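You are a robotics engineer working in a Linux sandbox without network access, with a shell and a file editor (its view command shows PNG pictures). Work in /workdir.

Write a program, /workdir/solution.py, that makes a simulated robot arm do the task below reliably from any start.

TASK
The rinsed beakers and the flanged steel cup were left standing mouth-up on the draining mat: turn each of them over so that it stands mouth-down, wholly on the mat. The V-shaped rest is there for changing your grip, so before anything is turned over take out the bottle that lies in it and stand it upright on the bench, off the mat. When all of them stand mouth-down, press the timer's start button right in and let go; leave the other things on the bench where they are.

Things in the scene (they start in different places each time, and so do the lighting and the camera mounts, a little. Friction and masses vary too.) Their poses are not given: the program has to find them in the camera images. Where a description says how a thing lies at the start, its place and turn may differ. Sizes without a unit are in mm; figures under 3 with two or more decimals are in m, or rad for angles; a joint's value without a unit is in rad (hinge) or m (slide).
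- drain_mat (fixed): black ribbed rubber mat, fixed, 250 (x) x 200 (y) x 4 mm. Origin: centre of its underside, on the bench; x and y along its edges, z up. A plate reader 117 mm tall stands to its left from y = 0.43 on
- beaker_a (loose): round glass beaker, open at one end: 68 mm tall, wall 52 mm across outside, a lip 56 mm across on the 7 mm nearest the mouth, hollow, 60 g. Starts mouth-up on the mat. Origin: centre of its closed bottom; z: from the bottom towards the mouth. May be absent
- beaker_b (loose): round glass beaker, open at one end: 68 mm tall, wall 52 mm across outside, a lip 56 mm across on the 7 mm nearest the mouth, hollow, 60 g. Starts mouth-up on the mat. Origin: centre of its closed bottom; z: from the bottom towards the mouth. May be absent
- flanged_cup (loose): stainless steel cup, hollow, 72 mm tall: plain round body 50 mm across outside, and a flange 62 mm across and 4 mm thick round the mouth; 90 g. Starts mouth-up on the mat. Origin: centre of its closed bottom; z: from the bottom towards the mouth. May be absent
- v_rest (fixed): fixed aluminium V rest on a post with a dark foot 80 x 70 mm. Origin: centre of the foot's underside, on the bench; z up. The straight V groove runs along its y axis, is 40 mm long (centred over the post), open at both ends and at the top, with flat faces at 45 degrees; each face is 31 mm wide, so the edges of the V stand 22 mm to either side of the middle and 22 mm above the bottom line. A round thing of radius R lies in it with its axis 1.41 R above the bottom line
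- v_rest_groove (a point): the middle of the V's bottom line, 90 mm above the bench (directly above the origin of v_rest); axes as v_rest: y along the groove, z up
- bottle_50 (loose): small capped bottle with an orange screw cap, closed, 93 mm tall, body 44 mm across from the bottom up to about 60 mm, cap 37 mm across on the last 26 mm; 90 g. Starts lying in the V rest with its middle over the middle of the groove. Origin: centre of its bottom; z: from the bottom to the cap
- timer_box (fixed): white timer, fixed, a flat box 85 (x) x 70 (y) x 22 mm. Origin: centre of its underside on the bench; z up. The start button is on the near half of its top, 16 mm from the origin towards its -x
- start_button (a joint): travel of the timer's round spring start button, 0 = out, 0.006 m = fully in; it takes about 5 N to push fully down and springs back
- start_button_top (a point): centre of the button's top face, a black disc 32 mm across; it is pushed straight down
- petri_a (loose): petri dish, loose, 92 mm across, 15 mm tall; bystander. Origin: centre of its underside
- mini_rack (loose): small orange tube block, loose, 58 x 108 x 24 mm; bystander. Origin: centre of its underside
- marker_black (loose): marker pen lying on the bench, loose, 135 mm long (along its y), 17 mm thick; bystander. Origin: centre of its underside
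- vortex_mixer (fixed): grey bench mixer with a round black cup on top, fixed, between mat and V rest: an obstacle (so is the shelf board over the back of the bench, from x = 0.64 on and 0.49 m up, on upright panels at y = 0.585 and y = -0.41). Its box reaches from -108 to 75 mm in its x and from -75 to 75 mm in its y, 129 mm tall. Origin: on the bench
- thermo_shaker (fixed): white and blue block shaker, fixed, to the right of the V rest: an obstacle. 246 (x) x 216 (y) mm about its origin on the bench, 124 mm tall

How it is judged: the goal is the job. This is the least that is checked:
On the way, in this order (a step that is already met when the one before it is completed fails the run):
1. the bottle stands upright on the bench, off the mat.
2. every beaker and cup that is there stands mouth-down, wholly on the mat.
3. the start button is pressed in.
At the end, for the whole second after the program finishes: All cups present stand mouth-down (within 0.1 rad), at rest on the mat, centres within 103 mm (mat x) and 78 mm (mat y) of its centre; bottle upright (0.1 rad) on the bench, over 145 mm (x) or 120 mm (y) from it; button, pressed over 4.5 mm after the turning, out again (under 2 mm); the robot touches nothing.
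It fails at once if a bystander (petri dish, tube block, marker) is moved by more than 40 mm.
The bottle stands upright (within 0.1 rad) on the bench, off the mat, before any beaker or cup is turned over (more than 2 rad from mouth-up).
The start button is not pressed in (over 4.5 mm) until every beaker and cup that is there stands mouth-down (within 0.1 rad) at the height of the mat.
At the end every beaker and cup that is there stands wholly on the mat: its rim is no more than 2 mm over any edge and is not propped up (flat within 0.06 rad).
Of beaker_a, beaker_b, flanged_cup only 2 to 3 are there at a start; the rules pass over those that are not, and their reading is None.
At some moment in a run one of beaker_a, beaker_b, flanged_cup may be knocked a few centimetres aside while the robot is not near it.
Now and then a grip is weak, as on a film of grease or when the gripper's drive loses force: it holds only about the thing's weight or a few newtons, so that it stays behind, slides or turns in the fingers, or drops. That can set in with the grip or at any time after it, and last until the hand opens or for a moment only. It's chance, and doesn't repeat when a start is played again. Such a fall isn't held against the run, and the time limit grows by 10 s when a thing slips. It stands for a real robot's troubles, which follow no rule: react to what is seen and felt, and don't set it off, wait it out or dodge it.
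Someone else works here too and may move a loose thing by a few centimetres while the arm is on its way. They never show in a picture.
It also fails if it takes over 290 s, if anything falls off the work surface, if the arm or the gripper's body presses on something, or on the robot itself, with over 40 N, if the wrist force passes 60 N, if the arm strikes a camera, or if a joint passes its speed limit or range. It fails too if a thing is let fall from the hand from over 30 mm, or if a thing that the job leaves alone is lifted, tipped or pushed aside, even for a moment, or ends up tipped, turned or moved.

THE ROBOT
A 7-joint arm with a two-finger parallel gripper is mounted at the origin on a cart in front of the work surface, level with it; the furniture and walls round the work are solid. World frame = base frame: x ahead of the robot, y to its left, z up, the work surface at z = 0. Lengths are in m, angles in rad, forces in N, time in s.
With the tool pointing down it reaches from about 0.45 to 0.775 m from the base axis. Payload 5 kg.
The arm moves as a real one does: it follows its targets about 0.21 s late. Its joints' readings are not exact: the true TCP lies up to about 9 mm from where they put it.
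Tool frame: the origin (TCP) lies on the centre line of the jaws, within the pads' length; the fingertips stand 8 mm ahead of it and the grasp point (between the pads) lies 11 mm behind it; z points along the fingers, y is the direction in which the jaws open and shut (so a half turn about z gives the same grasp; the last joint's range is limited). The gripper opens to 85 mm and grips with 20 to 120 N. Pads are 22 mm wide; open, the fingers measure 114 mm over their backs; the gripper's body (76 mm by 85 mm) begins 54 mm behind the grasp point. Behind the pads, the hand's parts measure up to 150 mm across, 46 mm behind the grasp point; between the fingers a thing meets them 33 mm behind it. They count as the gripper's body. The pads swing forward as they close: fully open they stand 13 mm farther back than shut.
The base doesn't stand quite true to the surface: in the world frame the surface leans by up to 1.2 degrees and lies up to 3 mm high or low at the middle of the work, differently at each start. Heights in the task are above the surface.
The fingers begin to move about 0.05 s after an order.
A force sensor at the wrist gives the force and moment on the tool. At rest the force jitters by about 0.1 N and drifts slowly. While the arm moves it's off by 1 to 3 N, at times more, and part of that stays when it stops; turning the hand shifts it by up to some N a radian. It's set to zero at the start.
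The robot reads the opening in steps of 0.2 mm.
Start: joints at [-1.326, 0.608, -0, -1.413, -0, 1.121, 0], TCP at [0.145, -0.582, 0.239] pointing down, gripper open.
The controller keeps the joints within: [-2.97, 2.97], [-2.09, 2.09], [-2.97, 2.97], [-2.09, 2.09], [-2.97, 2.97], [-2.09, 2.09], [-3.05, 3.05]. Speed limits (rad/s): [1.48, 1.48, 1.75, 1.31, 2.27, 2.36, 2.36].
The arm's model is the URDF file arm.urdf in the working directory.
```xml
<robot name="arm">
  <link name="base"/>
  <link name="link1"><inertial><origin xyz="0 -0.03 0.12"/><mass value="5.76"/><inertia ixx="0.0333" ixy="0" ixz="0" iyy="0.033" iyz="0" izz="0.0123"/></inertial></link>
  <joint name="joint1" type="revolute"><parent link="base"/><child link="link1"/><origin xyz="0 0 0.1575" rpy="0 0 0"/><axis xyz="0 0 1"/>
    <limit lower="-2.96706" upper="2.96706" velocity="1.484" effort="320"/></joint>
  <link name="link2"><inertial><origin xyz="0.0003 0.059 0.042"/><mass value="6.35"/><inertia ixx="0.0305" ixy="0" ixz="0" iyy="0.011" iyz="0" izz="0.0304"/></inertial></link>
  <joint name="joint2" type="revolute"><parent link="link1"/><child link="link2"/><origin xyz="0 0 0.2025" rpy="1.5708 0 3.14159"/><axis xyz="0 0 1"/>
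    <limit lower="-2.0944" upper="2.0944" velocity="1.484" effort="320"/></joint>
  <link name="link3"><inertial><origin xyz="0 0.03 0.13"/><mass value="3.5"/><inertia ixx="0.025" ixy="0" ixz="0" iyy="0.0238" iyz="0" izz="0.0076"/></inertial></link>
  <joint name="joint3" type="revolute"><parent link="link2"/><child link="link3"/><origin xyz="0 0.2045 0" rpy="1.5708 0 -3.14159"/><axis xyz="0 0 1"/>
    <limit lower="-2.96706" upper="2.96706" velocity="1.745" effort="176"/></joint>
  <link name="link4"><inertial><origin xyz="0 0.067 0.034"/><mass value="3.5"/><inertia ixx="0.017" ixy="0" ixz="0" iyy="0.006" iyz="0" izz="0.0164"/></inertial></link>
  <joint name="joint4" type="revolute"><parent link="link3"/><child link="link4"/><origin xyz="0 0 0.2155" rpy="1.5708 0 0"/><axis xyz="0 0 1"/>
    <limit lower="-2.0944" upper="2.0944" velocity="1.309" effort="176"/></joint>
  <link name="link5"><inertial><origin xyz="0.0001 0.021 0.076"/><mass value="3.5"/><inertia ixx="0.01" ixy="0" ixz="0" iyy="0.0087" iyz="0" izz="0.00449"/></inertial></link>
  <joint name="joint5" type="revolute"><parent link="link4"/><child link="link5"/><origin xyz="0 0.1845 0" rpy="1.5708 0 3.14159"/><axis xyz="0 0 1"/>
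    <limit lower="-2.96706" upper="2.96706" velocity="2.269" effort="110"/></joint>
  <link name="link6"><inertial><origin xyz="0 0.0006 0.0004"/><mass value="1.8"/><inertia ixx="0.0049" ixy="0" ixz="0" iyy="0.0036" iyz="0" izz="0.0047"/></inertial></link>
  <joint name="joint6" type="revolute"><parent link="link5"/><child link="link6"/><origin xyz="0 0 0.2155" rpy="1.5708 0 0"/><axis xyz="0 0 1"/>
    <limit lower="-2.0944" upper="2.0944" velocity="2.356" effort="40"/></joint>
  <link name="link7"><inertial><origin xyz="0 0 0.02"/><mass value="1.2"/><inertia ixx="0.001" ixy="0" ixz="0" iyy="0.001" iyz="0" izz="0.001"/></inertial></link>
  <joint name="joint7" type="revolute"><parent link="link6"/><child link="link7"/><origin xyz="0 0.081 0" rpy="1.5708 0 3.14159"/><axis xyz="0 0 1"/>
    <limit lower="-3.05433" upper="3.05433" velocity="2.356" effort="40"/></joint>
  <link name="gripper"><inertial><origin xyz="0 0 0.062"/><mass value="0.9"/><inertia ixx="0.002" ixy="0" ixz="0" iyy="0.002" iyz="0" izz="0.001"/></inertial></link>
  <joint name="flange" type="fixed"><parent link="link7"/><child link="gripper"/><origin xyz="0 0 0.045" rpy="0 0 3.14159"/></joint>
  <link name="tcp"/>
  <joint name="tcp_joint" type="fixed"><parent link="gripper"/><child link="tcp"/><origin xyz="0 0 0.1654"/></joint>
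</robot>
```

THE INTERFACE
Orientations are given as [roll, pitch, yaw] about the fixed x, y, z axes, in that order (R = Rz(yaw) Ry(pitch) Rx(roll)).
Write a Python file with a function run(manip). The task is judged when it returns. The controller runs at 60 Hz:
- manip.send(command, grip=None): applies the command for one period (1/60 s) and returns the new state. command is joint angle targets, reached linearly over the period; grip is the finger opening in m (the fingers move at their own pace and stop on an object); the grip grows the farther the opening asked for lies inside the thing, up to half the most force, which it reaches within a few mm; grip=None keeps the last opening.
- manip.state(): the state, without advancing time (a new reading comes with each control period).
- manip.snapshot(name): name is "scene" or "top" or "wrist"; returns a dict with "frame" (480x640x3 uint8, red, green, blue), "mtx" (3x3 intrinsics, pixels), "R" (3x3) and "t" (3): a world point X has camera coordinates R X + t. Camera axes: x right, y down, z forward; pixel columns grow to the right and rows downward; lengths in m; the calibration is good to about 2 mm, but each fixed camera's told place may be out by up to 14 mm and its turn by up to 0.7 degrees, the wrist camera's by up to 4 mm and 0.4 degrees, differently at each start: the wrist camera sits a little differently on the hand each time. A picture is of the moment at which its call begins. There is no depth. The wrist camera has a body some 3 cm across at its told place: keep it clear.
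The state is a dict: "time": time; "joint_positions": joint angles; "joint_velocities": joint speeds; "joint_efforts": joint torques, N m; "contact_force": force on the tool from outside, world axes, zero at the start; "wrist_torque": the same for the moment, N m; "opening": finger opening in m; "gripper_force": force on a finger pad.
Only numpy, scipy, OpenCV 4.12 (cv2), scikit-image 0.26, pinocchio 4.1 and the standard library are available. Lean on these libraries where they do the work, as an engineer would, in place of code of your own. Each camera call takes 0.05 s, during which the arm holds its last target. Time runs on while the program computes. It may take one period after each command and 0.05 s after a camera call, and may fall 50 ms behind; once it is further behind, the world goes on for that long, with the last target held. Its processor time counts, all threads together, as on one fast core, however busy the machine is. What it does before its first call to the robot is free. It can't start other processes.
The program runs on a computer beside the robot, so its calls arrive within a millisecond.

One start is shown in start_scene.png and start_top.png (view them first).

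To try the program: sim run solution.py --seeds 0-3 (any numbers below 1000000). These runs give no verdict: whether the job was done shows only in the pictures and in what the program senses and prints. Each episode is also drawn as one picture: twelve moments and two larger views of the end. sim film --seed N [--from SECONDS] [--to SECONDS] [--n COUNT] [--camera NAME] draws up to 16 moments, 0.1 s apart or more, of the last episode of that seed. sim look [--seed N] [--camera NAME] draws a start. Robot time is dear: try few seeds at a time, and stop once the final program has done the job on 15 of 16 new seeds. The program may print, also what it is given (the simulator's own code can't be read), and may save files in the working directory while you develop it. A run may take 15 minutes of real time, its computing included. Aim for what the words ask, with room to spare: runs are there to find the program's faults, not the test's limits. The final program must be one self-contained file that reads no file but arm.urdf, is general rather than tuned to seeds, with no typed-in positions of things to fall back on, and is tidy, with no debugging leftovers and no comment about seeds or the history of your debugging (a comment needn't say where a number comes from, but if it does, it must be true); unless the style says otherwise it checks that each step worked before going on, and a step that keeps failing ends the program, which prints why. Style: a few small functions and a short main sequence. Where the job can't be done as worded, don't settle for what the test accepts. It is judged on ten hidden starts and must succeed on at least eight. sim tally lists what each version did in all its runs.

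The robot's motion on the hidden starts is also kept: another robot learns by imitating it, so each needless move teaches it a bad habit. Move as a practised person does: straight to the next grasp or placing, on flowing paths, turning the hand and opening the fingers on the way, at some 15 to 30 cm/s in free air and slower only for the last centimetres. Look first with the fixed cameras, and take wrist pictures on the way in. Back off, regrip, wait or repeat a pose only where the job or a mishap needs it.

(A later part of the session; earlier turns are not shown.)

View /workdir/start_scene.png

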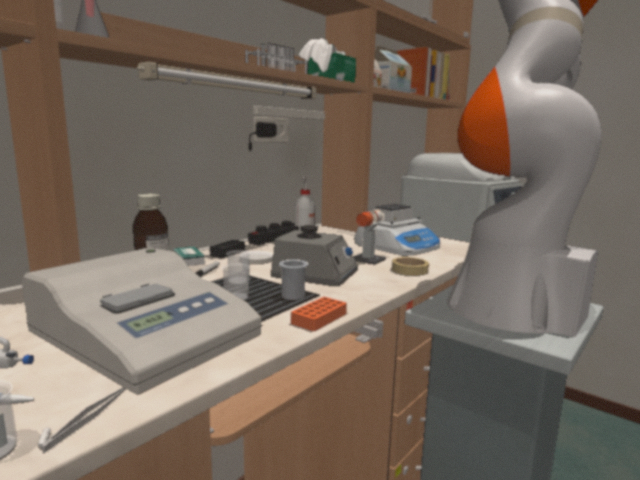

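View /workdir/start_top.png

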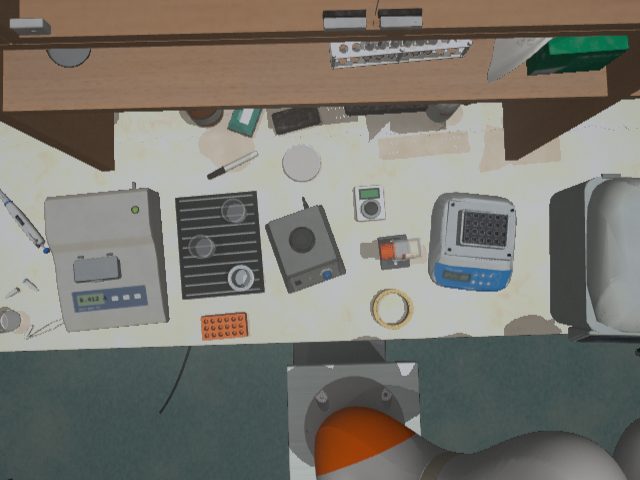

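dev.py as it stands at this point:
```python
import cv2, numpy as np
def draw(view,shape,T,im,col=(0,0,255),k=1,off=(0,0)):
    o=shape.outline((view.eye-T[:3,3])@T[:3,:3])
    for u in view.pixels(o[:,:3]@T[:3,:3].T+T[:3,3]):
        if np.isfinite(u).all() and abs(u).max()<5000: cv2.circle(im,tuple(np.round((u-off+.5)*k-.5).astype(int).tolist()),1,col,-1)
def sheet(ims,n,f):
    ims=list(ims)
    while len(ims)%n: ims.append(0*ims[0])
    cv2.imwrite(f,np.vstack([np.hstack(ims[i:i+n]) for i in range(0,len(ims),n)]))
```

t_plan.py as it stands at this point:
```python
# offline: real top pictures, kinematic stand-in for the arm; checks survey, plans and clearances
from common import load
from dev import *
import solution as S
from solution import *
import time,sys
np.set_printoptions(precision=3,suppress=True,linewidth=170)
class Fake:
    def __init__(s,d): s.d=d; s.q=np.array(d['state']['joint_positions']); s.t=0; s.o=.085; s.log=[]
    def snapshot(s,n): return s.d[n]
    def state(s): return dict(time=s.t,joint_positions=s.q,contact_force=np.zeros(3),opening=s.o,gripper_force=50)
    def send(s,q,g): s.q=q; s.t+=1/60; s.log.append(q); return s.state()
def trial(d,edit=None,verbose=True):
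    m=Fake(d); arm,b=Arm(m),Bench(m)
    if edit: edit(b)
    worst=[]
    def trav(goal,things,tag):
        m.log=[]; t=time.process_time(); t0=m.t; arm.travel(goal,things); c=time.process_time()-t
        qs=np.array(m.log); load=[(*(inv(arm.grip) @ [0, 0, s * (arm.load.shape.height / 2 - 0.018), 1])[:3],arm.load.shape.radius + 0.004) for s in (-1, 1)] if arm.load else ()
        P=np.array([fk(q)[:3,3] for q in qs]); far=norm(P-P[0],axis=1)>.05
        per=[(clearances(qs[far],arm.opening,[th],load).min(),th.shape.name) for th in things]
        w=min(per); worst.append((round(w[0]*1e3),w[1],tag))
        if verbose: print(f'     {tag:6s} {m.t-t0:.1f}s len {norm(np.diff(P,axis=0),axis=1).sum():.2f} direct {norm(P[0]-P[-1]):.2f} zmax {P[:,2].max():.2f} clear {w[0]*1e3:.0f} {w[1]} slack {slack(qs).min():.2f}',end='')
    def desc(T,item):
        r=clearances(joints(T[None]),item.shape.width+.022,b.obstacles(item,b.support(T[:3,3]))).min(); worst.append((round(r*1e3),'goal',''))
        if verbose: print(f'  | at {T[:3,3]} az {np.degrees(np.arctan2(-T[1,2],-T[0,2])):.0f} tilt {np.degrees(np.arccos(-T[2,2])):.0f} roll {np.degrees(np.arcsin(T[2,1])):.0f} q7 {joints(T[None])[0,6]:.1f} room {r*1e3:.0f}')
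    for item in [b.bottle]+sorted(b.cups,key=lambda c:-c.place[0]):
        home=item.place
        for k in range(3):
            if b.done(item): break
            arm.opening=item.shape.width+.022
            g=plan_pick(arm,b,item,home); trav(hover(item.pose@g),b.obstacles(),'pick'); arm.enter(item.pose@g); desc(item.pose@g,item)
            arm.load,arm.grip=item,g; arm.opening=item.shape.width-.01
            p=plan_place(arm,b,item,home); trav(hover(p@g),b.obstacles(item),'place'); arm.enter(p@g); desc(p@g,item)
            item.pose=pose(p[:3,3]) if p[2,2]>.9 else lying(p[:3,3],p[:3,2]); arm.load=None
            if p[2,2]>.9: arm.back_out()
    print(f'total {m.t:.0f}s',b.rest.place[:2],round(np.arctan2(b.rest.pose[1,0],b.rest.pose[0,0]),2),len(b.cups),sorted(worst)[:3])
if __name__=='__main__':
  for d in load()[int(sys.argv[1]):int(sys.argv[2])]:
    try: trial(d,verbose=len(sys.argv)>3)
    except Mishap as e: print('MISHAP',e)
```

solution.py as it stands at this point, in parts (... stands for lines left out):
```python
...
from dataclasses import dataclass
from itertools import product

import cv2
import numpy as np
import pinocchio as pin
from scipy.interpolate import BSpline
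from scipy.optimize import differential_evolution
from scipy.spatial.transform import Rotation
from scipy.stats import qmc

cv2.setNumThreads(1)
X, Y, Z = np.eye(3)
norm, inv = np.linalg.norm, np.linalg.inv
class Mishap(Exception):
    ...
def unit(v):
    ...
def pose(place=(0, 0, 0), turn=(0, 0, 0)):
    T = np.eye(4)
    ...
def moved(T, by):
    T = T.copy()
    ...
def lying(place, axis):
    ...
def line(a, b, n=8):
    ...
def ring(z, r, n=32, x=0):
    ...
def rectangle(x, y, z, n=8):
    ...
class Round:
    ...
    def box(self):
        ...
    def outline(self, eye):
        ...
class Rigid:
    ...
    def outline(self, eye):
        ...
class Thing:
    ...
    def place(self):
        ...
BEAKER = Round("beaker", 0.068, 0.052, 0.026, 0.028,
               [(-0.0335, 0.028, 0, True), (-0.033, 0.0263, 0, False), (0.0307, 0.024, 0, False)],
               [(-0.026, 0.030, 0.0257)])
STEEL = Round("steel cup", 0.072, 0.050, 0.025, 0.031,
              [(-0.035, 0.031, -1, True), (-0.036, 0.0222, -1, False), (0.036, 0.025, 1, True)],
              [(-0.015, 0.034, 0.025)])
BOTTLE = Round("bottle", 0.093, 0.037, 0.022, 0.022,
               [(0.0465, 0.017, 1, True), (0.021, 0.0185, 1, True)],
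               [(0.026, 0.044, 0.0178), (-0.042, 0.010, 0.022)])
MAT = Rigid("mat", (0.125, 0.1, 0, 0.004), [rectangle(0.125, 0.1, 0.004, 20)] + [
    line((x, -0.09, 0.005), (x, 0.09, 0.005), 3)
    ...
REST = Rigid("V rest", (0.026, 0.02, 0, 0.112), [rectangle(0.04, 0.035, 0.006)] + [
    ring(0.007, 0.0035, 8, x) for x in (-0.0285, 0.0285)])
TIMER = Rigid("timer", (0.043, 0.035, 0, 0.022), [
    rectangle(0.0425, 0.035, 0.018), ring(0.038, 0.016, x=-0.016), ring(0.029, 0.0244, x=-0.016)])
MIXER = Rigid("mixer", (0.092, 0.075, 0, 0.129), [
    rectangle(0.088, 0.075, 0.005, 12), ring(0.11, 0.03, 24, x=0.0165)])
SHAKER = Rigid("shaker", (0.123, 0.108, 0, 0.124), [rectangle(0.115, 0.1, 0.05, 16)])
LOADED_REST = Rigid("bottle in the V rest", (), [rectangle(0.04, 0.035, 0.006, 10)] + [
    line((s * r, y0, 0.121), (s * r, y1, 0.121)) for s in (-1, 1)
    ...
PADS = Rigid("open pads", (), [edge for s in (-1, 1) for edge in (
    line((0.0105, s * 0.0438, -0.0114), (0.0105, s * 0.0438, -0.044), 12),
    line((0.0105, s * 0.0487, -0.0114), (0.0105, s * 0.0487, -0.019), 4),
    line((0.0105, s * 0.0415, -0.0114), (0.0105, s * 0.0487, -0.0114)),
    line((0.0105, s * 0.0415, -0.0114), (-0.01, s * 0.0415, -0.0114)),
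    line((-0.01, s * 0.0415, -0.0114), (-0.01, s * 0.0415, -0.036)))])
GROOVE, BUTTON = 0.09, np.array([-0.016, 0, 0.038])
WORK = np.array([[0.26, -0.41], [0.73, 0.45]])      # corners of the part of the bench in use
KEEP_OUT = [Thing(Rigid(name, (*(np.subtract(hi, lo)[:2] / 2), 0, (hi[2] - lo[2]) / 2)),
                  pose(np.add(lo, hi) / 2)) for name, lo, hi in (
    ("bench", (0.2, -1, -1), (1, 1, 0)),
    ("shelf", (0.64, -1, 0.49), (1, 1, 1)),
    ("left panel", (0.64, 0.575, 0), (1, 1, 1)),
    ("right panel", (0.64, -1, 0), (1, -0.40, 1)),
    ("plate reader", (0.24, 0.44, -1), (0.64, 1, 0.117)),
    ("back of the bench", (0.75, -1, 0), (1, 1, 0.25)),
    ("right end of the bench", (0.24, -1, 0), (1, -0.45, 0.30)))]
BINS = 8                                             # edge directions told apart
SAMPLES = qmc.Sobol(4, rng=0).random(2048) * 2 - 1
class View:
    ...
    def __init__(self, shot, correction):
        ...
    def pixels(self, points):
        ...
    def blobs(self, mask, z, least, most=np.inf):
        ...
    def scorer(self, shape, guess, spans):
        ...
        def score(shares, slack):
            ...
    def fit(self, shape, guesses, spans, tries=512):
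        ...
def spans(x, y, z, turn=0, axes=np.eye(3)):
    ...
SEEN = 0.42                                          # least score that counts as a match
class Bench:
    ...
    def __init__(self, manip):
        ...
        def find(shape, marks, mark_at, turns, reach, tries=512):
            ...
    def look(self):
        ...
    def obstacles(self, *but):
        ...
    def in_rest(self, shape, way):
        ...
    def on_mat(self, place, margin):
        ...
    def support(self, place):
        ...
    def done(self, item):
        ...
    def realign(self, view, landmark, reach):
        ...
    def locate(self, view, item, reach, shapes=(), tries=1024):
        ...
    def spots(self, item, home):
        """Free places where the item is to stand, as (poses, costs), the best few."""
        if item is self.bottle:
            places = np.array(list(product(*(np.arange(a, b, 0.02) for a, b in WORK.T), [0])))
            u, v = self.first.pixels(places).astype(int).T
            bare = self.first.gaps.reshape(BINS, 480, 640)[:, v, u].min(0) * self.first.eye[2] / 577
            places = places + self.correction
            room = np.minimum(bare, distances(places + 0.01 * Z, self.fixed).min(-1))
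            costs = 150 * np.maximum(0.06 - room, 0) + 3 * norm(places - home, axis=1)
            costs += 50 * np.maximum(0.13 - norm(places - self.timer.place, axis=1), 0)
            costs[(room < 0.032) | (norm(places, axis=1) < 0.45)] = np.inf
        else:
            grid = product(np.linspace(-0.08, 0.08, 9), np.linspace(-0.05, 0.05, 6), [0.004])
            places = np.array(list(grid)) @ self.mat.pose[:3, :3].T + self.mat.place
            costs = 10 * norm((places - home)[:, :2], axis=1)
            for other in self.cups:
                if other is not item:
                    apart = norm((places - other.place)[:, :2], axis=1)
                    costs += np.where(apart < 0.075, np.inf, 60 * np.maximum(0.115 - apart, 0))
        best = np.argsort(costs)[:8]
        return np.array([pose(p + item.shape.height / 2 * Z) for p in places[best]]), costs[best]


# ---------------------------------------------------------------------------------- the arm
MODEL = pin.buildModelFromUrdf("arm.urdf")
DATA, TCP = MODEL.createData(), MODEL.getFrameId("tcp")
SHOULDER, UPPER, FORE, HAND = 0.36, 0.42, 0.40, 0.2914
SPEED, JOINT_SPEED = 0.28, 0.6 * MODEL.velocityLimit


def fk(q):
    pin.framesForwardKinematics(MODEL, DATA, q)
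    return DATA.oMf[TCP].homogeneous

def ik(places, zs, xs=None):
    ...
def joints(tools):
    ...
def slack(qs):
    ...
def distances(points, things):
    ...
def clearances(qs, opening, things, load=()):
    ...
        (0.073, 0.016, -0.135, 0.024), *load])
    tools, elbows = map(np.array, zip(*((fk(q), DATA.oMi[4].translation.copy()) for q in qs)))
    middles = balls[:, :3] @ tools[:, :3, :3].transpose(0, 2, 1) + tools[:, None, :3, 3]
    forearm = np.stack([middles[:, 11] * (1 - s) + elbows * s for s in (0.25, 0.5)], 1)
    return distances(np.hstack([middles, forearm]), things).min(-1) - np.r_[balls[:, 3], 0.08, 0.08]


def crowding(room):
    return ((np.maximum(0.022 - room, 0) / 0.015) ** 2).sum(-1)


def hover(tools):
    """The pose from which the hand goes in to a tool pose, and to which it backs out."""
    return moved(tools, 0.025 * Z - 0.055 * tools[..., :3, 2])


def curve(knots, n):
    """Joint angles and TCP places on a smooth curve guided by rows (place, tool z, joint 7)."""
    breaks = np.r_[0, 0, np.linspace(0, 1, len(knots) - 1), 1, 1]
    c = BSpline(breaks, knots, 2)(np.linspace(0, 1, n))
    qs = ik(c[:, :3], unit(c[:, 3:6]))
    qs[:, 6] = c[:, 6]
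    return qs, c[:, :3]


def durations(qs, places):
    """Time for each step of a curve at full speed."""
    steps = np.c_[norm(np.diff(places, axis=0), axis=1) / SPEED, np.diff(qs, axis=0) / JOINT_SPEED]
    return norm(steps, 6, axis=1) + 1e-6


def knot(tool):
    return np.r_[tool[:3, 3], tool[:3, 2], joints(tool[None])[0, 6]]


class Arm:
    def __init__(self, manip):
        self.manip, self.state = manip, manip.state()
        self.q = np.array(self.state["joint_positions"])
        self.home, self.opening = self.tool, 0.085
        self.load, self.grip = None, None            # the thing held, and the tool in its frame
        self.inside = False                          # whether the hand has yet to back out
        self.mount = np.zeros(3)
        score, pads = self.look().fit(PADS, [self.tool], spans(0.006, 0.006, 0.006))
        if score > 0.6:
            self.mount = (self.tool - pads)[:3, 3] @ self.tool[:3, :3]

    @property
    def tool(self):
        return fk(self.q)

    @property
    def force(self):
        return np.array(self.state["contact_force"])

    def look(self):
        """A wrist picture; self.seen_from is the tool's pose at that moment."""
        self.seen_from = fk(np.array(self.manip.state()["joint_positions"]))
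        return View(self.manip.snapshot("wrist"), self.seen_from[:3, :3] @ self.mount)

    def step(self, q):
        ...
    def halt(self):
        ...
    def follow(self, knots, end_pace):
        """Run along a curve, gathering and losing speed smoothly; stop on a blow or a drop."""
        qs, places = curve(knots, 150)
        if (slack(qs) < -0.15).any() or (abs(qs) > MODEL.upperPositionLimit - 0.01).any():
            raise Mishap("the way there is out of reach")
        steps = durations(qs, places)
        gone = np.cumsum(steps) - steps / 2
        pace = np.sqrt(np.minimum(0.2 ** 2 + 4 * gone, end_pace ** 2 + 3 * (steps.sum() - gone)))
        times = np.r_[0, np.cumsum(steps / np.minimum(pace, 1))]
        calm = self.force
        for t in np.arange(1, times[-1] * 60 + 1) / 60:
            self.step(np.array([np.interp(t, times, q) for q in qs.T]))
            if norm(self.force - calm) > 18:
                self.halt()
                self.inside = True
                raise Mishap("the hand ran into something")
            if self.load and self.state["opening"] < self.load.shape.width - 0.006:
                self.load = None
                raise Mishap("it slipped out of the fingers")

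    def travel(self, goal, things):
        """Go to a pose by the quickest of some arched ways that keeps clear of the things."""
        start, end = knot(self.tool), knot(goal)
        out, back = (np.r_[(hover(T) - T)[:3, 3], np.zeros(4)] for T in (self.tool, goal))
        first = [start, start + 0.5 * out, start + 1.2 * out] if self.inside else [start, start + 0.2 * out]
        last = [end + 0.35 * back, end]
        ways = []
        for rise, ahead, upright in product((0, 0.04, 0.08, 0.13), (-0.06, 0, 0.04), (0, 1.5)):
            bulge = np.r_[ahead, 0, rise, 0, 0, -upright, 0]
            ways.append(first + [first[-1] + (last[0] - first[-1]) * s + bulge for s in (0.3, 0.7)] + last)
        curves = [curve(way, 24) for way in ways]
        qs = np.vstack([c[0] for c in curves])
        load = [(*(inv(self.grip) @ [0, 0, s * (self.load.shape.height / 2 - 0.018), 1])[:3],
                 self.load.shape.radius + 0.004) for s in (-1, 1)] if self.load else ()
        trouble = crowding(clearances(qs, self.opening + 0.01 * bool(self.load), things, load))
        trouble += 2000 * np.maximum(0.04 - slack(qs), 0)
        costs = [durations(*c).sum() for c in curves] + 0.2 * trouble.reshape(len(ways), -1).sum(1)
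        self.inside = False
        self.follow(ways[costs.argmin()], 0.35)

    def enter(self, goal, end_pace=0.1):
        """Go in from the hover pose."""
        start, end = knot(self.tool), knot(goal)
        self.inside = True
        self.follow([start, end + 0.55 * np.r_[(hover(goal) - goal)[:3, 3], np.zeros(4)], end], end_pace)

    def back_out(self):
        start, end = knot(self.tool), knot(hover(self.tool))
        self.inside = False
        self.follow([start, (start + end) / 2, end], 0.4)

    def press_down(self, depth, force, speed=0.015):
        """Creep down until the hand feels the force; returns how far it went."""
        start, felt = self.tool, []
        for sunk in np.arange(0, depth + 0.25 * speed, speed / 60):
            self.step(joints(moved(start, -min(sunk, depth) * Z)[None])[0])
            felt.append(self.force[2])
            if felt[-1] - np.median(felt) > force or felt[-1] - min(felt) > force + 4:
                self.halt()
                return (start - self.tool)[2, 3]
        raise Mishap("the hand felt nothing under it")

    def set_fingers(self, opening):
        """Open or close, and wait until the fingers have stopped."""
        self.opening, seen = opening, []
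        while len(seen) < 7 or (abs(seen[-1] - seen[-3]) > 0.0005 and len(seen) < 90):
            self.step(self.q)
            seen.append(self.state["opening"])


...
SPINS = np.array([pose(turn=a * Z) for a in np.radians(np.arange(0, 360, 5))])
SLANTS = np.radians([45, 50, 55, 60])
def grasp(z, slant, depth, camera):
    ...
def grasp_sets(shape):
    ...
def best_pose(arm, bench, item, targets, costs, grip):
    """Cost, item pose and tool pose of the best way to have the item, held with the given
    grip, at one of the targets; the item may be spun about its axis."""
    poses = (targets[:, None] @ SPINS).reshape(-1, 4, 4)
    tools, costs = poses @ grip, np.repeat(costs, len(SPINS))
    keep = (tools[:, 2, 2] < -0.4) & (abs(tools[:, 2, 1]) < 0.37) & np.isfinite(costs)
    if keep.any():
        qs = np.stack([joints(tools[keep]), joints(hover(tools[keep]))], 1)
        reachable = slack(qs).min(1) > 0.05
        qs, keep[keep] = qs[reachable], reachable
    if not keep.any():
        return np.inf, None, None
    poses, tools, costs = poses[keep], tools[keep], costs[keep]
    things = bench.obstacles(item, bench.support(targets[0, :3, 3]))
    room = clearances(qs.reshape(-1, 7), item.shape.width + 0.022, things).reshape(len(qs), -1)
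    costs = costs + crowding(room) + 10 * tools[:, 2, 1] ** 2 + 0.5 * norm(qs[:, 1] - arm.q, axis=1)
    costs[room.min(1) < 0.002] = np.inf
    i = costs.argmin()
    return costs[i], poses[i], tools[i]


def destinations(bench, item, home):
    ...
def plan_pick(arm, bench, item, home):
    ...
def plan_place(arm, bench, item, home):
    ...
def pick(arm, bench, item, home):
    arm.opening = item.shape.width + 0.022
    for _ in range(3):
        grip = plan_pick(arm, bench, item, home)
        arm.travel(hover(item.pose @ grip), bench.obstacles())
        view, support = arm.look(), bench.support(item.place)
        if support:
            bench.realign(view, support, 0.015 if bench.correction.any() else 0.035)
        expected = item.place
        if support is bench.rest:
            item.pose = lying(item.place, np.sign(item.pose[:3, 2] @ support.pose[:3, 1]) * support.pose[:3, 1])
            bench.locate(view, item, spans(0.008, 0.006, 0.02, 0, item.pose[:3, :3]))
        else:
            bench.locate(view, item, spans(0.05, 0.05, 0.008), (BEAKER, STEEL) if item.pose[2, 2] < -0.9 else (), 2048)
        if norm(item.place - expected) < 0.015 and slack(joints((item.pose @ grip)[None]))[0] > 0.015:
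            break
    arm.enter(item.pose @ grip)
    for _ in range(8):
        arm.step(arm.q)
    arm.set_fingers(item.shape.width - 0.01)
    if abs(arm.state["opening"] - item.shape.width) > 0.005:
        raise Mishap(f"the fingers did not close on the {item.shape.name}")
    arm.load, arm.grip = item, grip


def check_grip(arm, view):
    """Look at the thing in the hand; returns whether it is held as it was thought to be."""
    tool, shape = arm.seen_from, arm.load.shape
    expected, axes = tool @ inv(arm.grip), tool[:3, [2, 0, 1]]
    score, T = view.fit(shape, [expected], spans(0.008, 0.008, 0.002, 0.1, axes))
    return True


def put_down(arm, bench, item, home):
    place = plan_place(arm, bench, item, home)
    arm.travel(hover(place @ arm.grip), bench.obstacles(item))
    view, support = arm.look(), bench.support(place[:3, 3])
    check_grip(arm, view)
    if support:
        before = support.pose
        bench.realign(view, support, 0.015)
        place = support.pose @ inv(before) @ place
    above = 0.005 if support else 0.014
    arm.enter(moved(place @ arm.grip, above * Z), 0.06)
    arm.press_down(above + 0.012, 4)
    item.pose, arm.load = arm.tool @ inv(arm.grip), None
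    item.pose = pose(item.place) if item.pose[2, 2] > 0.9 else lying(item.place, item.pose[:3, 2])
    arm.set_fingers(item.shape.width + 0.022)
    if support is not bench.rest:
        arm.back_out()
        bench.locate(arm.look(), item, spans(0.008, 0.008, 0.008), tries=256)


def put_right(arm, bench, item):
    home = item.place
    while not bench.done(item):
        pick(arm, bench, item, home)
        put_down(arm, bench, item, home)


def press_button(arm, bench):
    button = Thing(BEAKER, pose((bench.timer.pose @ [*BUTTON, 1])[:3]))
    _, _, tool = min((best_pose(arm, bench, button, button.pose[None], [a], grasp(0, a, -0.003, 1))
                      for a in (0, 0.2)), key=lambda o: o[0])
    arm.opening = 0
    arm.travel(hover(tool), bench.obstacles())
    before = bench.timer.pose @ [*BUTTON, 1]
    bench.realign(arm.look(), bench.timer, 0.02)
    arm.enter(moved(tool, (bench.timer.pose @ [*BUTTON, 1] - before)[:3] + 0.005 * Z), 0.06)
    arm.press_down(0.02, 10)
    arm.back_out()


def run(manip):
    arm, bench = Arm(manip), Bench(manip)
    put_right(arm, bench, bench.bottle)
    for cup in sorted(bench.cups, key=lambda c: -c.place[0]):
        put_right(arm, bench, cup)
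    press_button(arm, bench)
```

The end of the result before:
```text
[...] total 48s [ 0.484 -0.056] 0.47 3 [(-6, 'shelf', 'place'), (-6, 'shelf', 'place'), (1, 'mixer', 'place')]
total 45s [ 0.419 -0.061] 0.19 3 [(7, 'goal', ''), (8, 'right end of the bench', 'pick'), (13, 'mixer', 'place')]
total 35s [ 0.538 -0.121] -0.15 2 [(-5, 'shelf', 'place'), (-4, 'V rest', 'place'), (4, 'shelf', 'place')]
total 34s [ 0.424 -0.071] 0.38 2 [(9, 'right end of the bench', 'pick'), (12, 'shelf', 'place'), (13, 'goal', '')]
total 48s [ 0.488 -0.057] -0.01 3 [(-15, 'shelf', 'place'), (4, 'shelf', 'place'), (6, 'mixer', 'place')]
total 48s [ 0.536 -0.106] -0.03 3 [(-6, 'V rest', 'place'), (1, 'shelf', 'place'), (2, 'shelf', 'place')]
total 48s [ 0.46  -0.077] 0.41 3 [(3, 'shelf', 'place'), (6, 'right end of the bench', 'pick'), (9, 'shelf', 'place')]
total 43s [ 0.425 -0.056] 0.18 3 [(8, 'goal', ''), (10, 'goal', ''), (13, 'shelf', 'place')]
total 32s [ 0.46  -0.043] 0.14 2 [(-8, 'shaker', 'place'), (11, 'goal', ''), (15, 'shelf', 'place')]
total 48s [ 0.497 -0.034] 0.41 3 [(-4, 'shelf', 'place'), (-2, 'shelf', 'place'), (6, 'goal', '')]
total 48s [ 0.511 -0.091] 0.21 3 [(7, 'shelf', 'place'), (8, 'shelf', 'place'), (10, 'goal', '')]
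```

```bash
cd /workdir; python - <<'E'
s=open('solution.py').read()
a=s.index('    def travel(self'); b=s.index('    def enter(self')
s=s[:a]+'''    def travel(self, goal, things):
        """Go to a pose by a short, smooth way that keeps clear of the things."""
        start, end = knot(self.tool), knot(goal)
        out, back = (np.r_[(hover(T) - T)[:3, 3], np.zeros(4)] for T in (self.tool, goal))
        first = [start, start + 0.45 * out, start + 1.1 * out] if self.inside else [start, start + 0.2 * out]
        opening = self.load.shape.width if self.load else self.opening
        load = [(*(inv(self.grip) @ [0, 0, s * (self.load.shape.height / 2 - 0.018), 1])[:3],
                 self.load.shape.radius + 0.004) for s in (-1, 1)] if self.load else ()
        self.follow(route(first, [end + 0.3 * back, end], lambda qs: clearances(qs, opening, things, load)), 0.35)
        self.inside = False

'''+s[b:]
a=s.index('def curve(knots'); b=s.index('def knot(tool')
s=s[:a]+'''def curve(knots, n):
    """Joint angles and TCP places on a smooth curve guided by rows (place, tool z, joint 7)."""
    breaks = np.r_[0, 0, np.linspace(0, 1, len(knots) - 1), 1, 1]
    c = BSpline(breaks, knots, 2)(np.linspace(0, 1, n)).reshape(-1, 7)
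    qs = ik(c[:, :3], unit(c[:, 3:6]))
    qs[:, 6] = c[:, 6]
    return qs, c[:, :3]


def route(first, last, room, n=26):
    """Knots of a curve from the first knots to the last ones, by way of three more, which are
    shifted and leaned until it is short and has room."""
    straight = np.array(first + [first[-1] + (last[0] - first[-1]) * s for s in (0.2, 0.5, 0.8)] + last)

    def knots(bends):
        ways = np.repeat(straight[:, None], len(bends), 1)
        ways[-5:-2, :, :5] += bends.reshape(-1, 3, 5).transpose(1, 0, 2) * [1, 1, 1, 4, 4]
        return ways

    def faults(bends):
        qs, places = curve(knots(bends), n)
        times = np.diff(np.c_[places / SPEED, qs / JOINT_SPEED].reshape(n, len(bends), -1), axis=0)
        tight = np.c_[np.maximum(0.028 - room(qs), 0) / 0.02, np.maximum(0.08 - slack(qs), 0) / 0.02]
        parts = 2 * times, 3 * np.diff(times, axis=0), tight.reshape(n, len(bends), -1)
        return np.hstack([p.transpose(1, 0, 2).reshape(len(bends), -1) for p in parts])

    def slopes(bend):
        f = faults(np.r_[[bend], bend + 1e-4 * np.eye(15)])
        return (f[1:] - f[0]).T / 1e-4

    arches = np.array([np.tile([-0.2 * rise, 0, rise, lean, 0], 3)
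                       for rise in (0, 0.05, 0.1, 0.16) for lean in (-0.06, 0, 0.04)])
    arch = arches[norm(faults(arches), axis=1).argmin()]
    best = least_squares(lambda b: faults(arch + b[None])[0], 0 * arch, lambda b: slopes(arch + b),
                         x_scale=0.06, ftol=0.02, max_nfev=10)
    return knots(arch + best.x[None])[:, 0]


'''+s[b:]
s=s.replace("import differential_evolution","import differential_evolution, least_squares")
s=s.replace('''        steps = durations(qs, places)
''','''        steps = norm(np.diff(np.c_[places / SPEED, qs / JOINT_SPEED], axis=0), 3, axis=1) + 1e-6
''')
s=s.replace('''        steps = norm(np.diff(np.c_[places / SPEED, qs / JOINT_SPEED], axis=0), 3, axis=1) + 1e-6
''','''        moves = np.c_[norm(np.diff(places, axis=0), axis=1) / SPEED, np.diff(qs, axis=0) / JOINT_SPEED]
        steps = norm(moves, 6, axis=1) + 1e-6        # the time for each piece at full speed
''')
s=s.replace('''def crowding(room):
    return ((np.maximum(0.022 - room, 0) / 0.015) ** 2).sum(-1)


''','')
s=s.replace('''    costs = costs + crowding(room) + 10 * tools[:, 2, 1] ** 2 + 0.5 * norm(qs[:, 1] - arm.q, axis=1)
''','''    costs = (costs + ((np.maximum(0.024 - room, 0) / 0.012) ** 2).sum(1)
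             + 0.4 * norm(qs[:, 1] - arm.q, axis=1)
             + 80 * tools[:, 2, 1] ** 2                                         # jaws not level
             + 20 * np.maximum(tools[:, 0, 3] - HAND * tools[:, 0, 2] - 0.5, 0))  # wrist near the shelf
''')
s=s.replace("150 * np.maximum(0.06 - room, 0) + 3 * norm","150 * np.maximum(0.055 - room, 0) + 8 * norm")
s=s.replace('''    def back_out(self):
        start, end = knot(self.tool), knot(hover(self.tool))
        self.inside = False
        self.follow([start, (start + end) / 2, end], 0.4)

''','')
s=s.replace('''        arm.back_out()
        bench.locate''','''        bench.locate''')
s=s.replace('''    arm.back_out()
''','''    arm.follow([knot(moved(arm.tool, s * Z)) for s in (0, 0.03, 0.06)], 0.1)
''')
open('solution.py','w').write(s)
t=open('t_plan.py').read()
t=t.replace("            if p[2,2]>.9: arm.back_out()\n","").replace("clearances(qs[far],arm.opening,","clearances(qs[far],arm.opening+.01*bool(arm.load),").replace("{m.t-t0:.1f}s len","cpu {c:.2f} {m.t-t0:.1f}s len")
t=t.replace("def send(s,q,g): s.q=q;","def send(s,q,g): s.q=q; s.o=g+.01;")
open('t_plan.py','w').write(t)
E
export OMP_NUM_THREADS=1; python t_plan.py 3 5 v; python t_plan.py 7 8 v; python t_plan.py 0 20
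```

```text
     pick   cpu 0.07 2.9s len 0.71 direct 0.66 zmax 0.31 clear 24 right end of the bench slack 0.27  | at [ 0.438 -0.025  0.12 ] az 82 tilt 35 roll -5 q7 -0.8 room 11
     place  cpu 0.04 2.9s len 0.33 direct 0.22 zmax 0.20 clear 23 mixer slack 0.21  | at [ 0.64  -0.191  0.081] az 120 tilt 55 roll -0 q7 2.6 room 20
     pick   cpu 0.03 2.4s len 0.56 direct 0.49 zmax 0.18 clear 26 shaker slack 0.28  | at [0.531 0.245 0.044] az 100 tilt 45 roll 0 q7 2.5 room 24
     place  cpu 0.03 3.0s len 0.68 direct 0.39 zmax 0.34 clear 27 shelf slack 0.37  | at [ 0.438 -0.064  0.127] az -91 tilt 45 roll -0 q7 0.5 room 23
     pick   cpu 0.03 1.9s len 0.22 direct 0.09 zmax 0.23 clear 27 beaker slack 0.21  | at [ 0.438 -0.038  0.126] az 89 tilt 40 roll 0 q7 -0.6 room 15
     place  cpu 0.02 2.8s len 0.43 direct 0.34 zmax 0.22 clear 25 mixer slack 0.16  | at [0.528 0.252 0.06 ] az 105 tilt 50 roll -0 q7 2.5 room 22
     pick   cpu 0.02 1.7s len 0.22 direct 0.16 zmax 0.13 clear 26 plate reader slack 0.08  | at [0.445 0.344 0.044] az 170 tilt 45 roll 0 q7 2.7 room 13
     place  cpu 0.07 3.0s len 0.59 direct 0.47 zmax 0.25 clear 28 plate reader slack 0.08  | at [ 0.438 -0.064  0.127] az -91 tilt 45 roll 0 q7 0.5 room 23
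     pick   cpu 0.04 1.9s len 0.21 direct 0.09 zmax 0.22 clear 27 beaker slack 0.23  | at [ 0.438 -0.038  0.126] az 89 tilt 45 roll 0 q7 -0.6 room 13
     place  cpu 0.04 2.2s len 0.46 direct 0.35 zmax 0.25 clear 22 mixer slack 0.18  | at [0.447 0.353 0.06 ] az -75 tilt 45 roll -0 q7 -2.5 room 23
     pick   cpu 0.03 1.4s len 0.17 direct 0.12 zmax 0.13 clear 24 mixer slack 0.08  | at [0.358 0.25  0.042] az 15 tilt 45 roll -0 q7 -3.0 room 19
     place  cpu 0.04 3.2s len 0.53 direct 0.39 zmax 0.25 clear 24 mixer slack 0.07  | at [ 0.438 -0.062  0.125] az -91 tilt 45 roll -0 q7 0.5 room 21
     pick   cpu 0.03 1.8s len 0.19 direct 0.09 zmax 0.21 clear 22 steel cup slack 0.17  | at [ 0.438 -0.035  0.124] az 89 tilt 30 roll 0 q7 -0.8 room 19
     place  cpu 0.03 3.1s len 0.43 direct 0.33 zmax 0.22 clear 25 mixer slack 0.12  | at [0.368 0.252 0.065] az 140 tilt 60 roll -0 q7 2.9 room 27
total 43s [ 0.438 -0.06 ] -0.01 3 [(11, 'goal', ''), (13, 'goal', ''), (13, 'goal', '')]
     pick   cpu 0.05 2.9s len 0.71 direct 0.65 zmax 0.32 clear 26 right end of the bench slack 0.29  | at [ 0.471 -0.057  0.12 ] az 88 tilt 40 roll 0 q7 -0.7 room 24
     place  cpu 0.04 3.2s len 0.47 direct 0.31 zmax 0.26 clear 26 shaker slack 0.12  | at [ 0.681 -0.33   0.081] az 145 tilt 50 roll 0 q7 2.8 room 23
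     pick   cpu 0.04 3.0s len 0.71 direct 0.65 zmax 0.15 clear 31 mixer slack 0.16  | at [0.55  0.266 0.042] az 105 tilt 45 roll 0 q7 2.4 room 17
     place  cpu 0.04 2.9s len 0.64 direct 0.43 zmax 0.30 clear 24 mixer slack 0.47  | at [ 0.469 -0.094  0.125] az -92 tilt 45 roll 0 q7 0.6 room 21
     pick   cpu 0.04 1.8s len 0.20 direct 0.09 zmax 0.21 clear 23 steel cup slack 0.28  | at [ 0.47  -0.068  0.125] az 88 tilt 40 roll 0 q7 -0.7 room 28
     place  cpu 0.04 2.8s len 0.49 direct 0.38 zmax 0.25 clear 24 beaker slack 0.24  | at [0.543 0.264 0.064] az 105 tilt 50 roll 0 q7 2.4 room 24
     pick   cpu 0.05 4.1s len 0.17 direct 0.11 zmax 0.13 clear 28 steel cup slack 0.10  | at [0.467 0.366 0.044] az -100 tilt 45 roll 0 q7 -2.6 room 9
     place  cpu 0.03 3.1s len 0.60 direct 0.52 zmax 0.25 clear 20 mixer slack 0.10  | at [ 0.469 -0.096  0.127] az -92 tilt 45 roll -0 q7 0.6 room 23
     pick   cpu 0.03 1.9s len 0.20 direct 0.09 zmax 0.21 clear 27 beaker slack 0.28  | at [ 0.47  -0.07   0.126] az 88 tilt 45 roll 0 q7 -0.6 room 17
     place  cpu 0.02 2.3s len 0.50 direct 0.40 zmax 0.25 clear 27 mixer slack 0.26  | at [0.469 0.37  0.06 ] az -85 tilt 45 roll 0 q7 -2.5 room 22
     pick   cpu 0.03 4.1s len 0.20 direct 0.13 zmax 0.13 clear 35 beaker slack 0.29  | at [0.382 0.271 0.044] az 115 tilt 45 roll 0 q7 2.7 room 25
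     place  cpu 0.04 2.8s len 0.61 direct 0.44 zmax 0.26 clear 34 mat slack 0.37  | at [ 0.469 -0.096  0.127] az -92 tilt 45 roll 0 q7 0.6 room 23
     pick   cpu 0.06 1.8s len 0.20 direct 0.09 zmax 0.21 clear 27 beaker slack 0.28  | at [ 0.47  -0.07   0.126] az 88 tilt 40 roll 0 q7 -0.7 room 29
     place  cpu 0.04 2.9s len 0.48 direct 0.39 zmax 0.22 clear 27 mixer slack 0.24  | at [0.383 0.274 0.06 ] az 130 tilt 50 roll 0 q7 2.7 room 32
total 49s [ 0.469 -0.092] -0.04 3 [(9, 'goal', ''), (17, 'goal', ''), (17, 'goal', '')]
     pick   cpu 0.07 3.2s len 0.77 direct 0.67 zmax 0.34 clear 9 shelf slack 0.28  | at [ 0.524 -0.073  0.12 ] az 66 tilt 45 roll 5 q7 -0.5 room 44
     place  cpu 0.06 2.3s len 0.35 direct 0.07 zmax 0.20 clear 12 V rest slack 0.33  | at [ 0.46  -0.009  0.081] az -85 tilt 45 roll -0 q7 -2.6 room 6
     pick   cpu 0.04 4.1s len 0.46 direct 0.33 zmax 0.17 clear 23 shelf slack 0.35  | at [0.551 0.267 0.044] az 105 tilt 45 roll 0 q7 2.4 room 23
     place  cpu 0.03 2.9s len 0.62 direct 0.44 zmax 0.28 clear 30 mixer slack 0.27  | at [ 0.505 -0.107  0.127] az -119 tilt 45 roll 0 q7 0.7 room 23
     pick   cpu 0.05 2.4s len 0.31 direct 0.09 zmax 0.23 clear 3 shelf slack 0.25  | at [ 0.518 -0.084  0.126] az 66 tilt 45 roll 5 q7 -0.5 room 36
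     place  cpu 0.03 2.6s len 0.49 direct 0.38 zmax 0.22 clear 13 shelf slack 0.52  | at [0.546 0.269 0.06 ] az 125 tilt 45 roll -0 q7 2.4 room 24
     pick   cpu 0.02 3.9s len 0.14 direct 0.10 zmax 0.13 clear 25 shelf slack 0.64  | at [0.46  0.361 0.044] az -55 tilt 45 roll 0 q7 -2.4 room 11
     place  cpu 0.05 3.0s len 0.59 direct 0.52 zmax 0.21 clear 28 mixer slack 0.27  | at [ 0.505 -0.107  0.127] az -119 tilt 45 roll -0 q7 0.7 room 23
     pick   cpu 0.08 2.4s len 0.31 direct 0.09 zmax 0.23 clear 3 shelf slack 0.25  | at [ 0.518 -0.084  0.126] az 66 tilt 45 roll 5 q7 -0.5 room 36
     place  cpu 0.08 2.5s len 0.53 direct 0.42 zmax 0.22 clear 16 shelf slack 0.28  | at [0.467 0.371 0.06 ] az -85 tilt 45 roll -0 q7 -2.5 room 23
     pick   cpu 0.03 4.1s len 0.21 direct 0.13 zmax 0.13 clear 31 steel cup slack 0.29  | at [0.378 0.278 0.042] az 125 tilt 45 roll 0 q7 2.7 room 26
     place  cpu 0.05 2.9s len 0.59 direct 0.46 zmax 0.24 clear 21 mixer slack 0.27  | at [ 0.506 -0.105  0.125] az -119 tilt 45 roll -0 q7 0.7 room 21
     pick   cpu 0.07 2.4s len 0.29 direct 0.09 zmax 0.20 clear 5 shelf slack 0.25  | at [ 0.519 -0.082  0.125] az 66 tilt 45 roll 5 q7 -0.5 room 35
     place  cpu 0.04 2.8s len 0.51 direct 0.42 zmax 0.22 clear 13 shelf slack 0.31  | at [0.386 0.271 0.064] az 120 tilt 45 roll -0 q7 2.6 room 34
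total 51s [ 0.507 -0.104] -0.51 3 [(3, 'shelf', 'pick'), (3, 'shelf', 'pick'), (5, 'shelf', 'pick')]
total 33s [ 0.47  -0.108] 0.28 2 [(12, 'goal', ''), (14, 'goal', ''), (15, 'goal', '')]
total 31s [ 0.444 -0.05 ] -0.06 2 [(21, 'goal', ''), (22, 'mixer', 'place'), (24, 'goal', '')]
total 33s [ 0.546 -0.104] 0.24 2 [(16, 'goal', ''), (17, 'shelf', 'place'), (18, 'goal', '')]
total 43s [ 0.438 -0.06 ] -0.01 3 [(11, 'goal', ''), (13, 'goal', ''), (13, 'goal', '')]
total 49s [ 0.469 -0.092] -0.04 3 [(9, 'goal', ''), (17, 'goal', ''), (17, 'goal', '')]
total 47s [ 0.532 -0.107] 0.28 3 [(7, 'goal', ''), (9, 'goal', ''), (10, 'goal', '')]
total 47s [ 0.485 -0.12 ] -0.41 3 [(15, 'shelf', 'pick'), (16, 'goal', ''), (17, 'shelf', 'pick')]
total 51s [ 0.507 -0.104] -0.51 3 [(3, 'shelf', 'pick'), (3, 'shelf', 'pick'), (5, 'shelf', 'pick')]
total 36s [ 0.48  -0.119] -0.37 2 [(14, 'goal', ''), (16, 'shelf', 'pick'), (21, 'goal', '')]
total 54s [ 0.484 -0.056] 0.47 3 [(14, 'beaker', 'place'), (14, 'goal', ''), (14, 'shelf', 'place')]
total 44s [ 0.419 -0.061] 0.19 3 [(7, 'goal', ''), (13, 'beaker', 'place'), (14, 'goal', '')]
total 34s [ 0.538 -0.121] -0.15 2 [(10, 'goal', ''), (15, 'goal', ''), (15, 'shelf', 'pick')]
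total 34s [ 0.424 -0.071] 0.38 2 [(17, 'goal', ''), (20, 'beaker', 'pick'), (20, 'goal', '')]
total 47s [ 0.488 -0.057] -0.01 3 [(10, 'goal', ''), (15, 'beaker', 'place'), (18, 'goal', '')]
total 50s [ 0.536 -0.106] -0.03 3 [(12, 'goal', ''), (13, 'goal', ''), (21, 'goal', '')]
total 49s [ 0.46  -0.077] 0.41 3 [(8, 'goal', ''), (12, 'goal', ''), (15, 'goal', '')]
total 42s [ 0.425 -0.056] 0.18 3 [(10, 'goal', ''), (14, 'goal', ''), (17, 'goal', '')]
total 30s [ 0.46  -0.043] 0.14 2 [(17, 'goal', ''), (18, 'goal', ''), (20, 'goal', '')]
total 49s [ 0.497 -0.034] 0.41 3 [(6, 'goal', ''), (14, 'goal', ''), (16, 'shelf', 'place')]
total 49s [ 0.511 -0.091] 0.21 3 [(10, 'goal', ''), (14, 'goal', ''), (17, 'goal', '')]
```

```bash
cd /workdir; python - <<'E'
s=open('solution.py').read()
s=s.replace('''def hover(tools):
    """The pose from which the hand goes in to a tool pose, and to which it backs out."""
    return moved(tools, 0.025 * Z - 0.055 * tools[..., :3, 2])''','''def hover(tools, share=1):
    """The pose from which the hand goes in to a tool pose, and to which it backs out."""
    return moved(tools, share * (0.025 * Z - 0.055 * tools[..., :3, 2]))''')
s=s.replace("joints(hover(tools[keep]))]","joints(hover(tools[keep], 1.3))]")
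s=s.replace("0.6 * MODEL.velocityLimit","0.7 * MODEL.velocityLimit")
s=s.replace("key=lambda c: -c.place[0]","key=lambda c: c.place[1]")
s=s.replace('''            room = np.minimum(bare, distances(places + 0.01 * Z, self.fixed).min(-1))
            costs = 150 * np.maximum(0.055 - room, 0) + 8 * norm(places - home, axis=1)
            costs += 50 * np.maximum(0.13 - norm(places - self.timer.place, axis=1), 0)
            costs[(room < 0.032) | (norm(places, axis=1) < 0.45)] = np.inf
''','''            room = distances(places + 0.002 * Z, self.fixed).min(-1)
            costs = (150 * np.maximum(0.05 - bare, 0) + 80 * np.maximum(0.08 - room, 0)
                     + 8 * norm(places - home, axis=1))
            costs[(bare < 0.03) | (room < 0.045) | (norm(places, axis=1) < 0.45)] = np.inf
''')
open('solution.py','w').write(s)
E
cat > devrun.py <<'E'
import sys, pickle, time, traceback, numpy as np
sys.path.insert(0,'/workdir')
import solution as S
np.set_printoptions(precision=3,suppress=True,linewidth=170)
class M:
    def __init__(s,m): s.m=m; s.log=[]; s.shots=[]; s.t=0
    def send(s,q,g=None):
        st=s.m.send(q,g); s.log.append((q,g,st)); s.t=st['time']; return st
    def state(s): return s.m.state()
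    def snapshot(s,n):
        st=s.m.state(); d=s.m.snapshot(n); s.shots.append((n,st,d)); return d
def run(manip):
    m=M(manip); fits=[]; ev=[]
    f0=S.View.fit
    def fit(self,shape,guesses,spans,*a,**k):
        r=f0(self,shape,guesses,spans,*a,**k)
        i=[j for j,x in enumerate(m.shots) if x[2]['frame'] is self.frame]
        fits.append(dict(shot=i[-1],eye=self.eye,shape=shape.name,guesses=guesses,spans=spans,score=r[0],T=r[1],t=m.t)); return r
    S.View.fit=fit
    def wrap(o,n):
        f=getattr(o,n)
        def g(*a,**k):
            ev.append((m.t,n,'in',None))
            try: r=f(*a,**k)
            except S.Mishap as e: ev.append((m.t,n,'MISHAP',str(e))); raise
            ev.append((m.t,n,'out',r if isinstance(r,(float,bool)) else None)); return r
        setattr(o,n,g)
    for n in('travel','enter','press_down','set_fingers'):
        if hasattr(S.Arm,n): wrap(S.Arm,n)
    for n in('pick','put_down','press_button','search','check_grip'):
        if hasattr(S,n): wrap(S,n)
    try: S.run(m)
    except S.Mishap as e: print('MISHAP',e)
    except BaseException as e:
        print(traceback.format_exc()[-700:])
        if not isinstance(e,Exception): raise
    finally:
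        name='%04d'%(abs(m.shots[1][2]['t'].sum())*1e6%10000)
        try:
            for n in('top','scene','wrist'): m.snapshot(n)
        except BaseException: pass
        pickle.dump(dict(log=m.log,shots=m.shots,fits=fits,ev=ev),open(f'/workdir/data/run_{name}.pkl','wb')); print('saved',name)
E
cat > rep.py <<'E'
import sys,pickle,glob
from dev import *
import solution as S
from solution import *
np.set_printoptions(precision=1,suppress=True,linewidth=170)
SH={v.name:v for v in vars(S).values() if isinstance(v,(Round,Rigid))}
def get(n): return pickle.load(open(f'data/run_{n}.pkl','rb'))
def view(r,f):
    v=View(r['shots'][f['shot']][2],np.zeros(3)); v.eye=f['eye']; return v
if __name__=='__main__':
    r=get(sys.argv[1]); t0,t1=(float(sys.argv[2]),float(sys.argv[3])) if len(sys.argv)>3 else (0.5,1e9)
    rows=[(t,f'{n} {k} {x if x is not None else ""}') for t,n,k,x in r['ev'] if k!='in' and (x is not None or n in('pick','put_down'))]
    ims={}
    for f in r['fits']:
        if not t0<=f['t']<=t1: continue
        g=min(f['guesses'],key=lambda g:np.abs(g-f['T']).sum())
        rows.append((f['t'],f"   #{f['shot']} {r['shots'][f['shot']][0]} {f['shape']} {f['score']:.2f} d {(f['T']-g)[:3,3]*1e3} rot {np.degrees(pin.log3(f['T'][:3,:3]@g[:3,:3].T))} at {f['T'][:3,3]*1e3}"))
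        im=ims.setdefault(f['shot'],r['shots'][f['shot']][2]['frame'][:,:,::-1].copy())
        draw(view(r,f),SH[f['shape']],f['T'],im,{'beaker':(0,0,255),'steel cup':(0,255,0)}.get(f['shape'],(255,255,0)))
        cv2.putText(im,f"#{f['shot']} t={f['t']:.1f}",(5,20),0,.7,(0,255,255),2)
    for t,x in sorted(rows,key=lambda x:x[0]):
        if t0<=t<=t1: print(f'{t:6.2f}',x)
    sheet(list(ims.values())[:12],3,'o.png')
    if len(ims)>12: sheet(list(ims.values())[12:24],3,'o2.png')
E
sim run devrun.py --seeds 3-4
```

```text
seed 3: ran (6.29 s, 0.41 s of it while the program computed)
  peaks (forces smoothed over 0.04 s; joint_speed as a share of its limit): {'wrist_N': 6.4, 'joint_speed': 0.5}
  printed:
    MISHAP it slipped out of the fingers
    saved 8963
seed 4: ran (14.31 s, 0.28 s of it while the program computed)
  peaks (forces smoothed over 0.04 s; joint_speed as a share of its limit): {'wrist_N': 48.96, 'joint_speed': 0.69}
  printed:
    MISHAP the fingers did not close on the steel cup
    saved 5132
seed 3 drawn, picture: /workdir/pics/film_25_3.png
seed 4 drawn, picture: /workdir/pics/film_25_4.png
2 run
```

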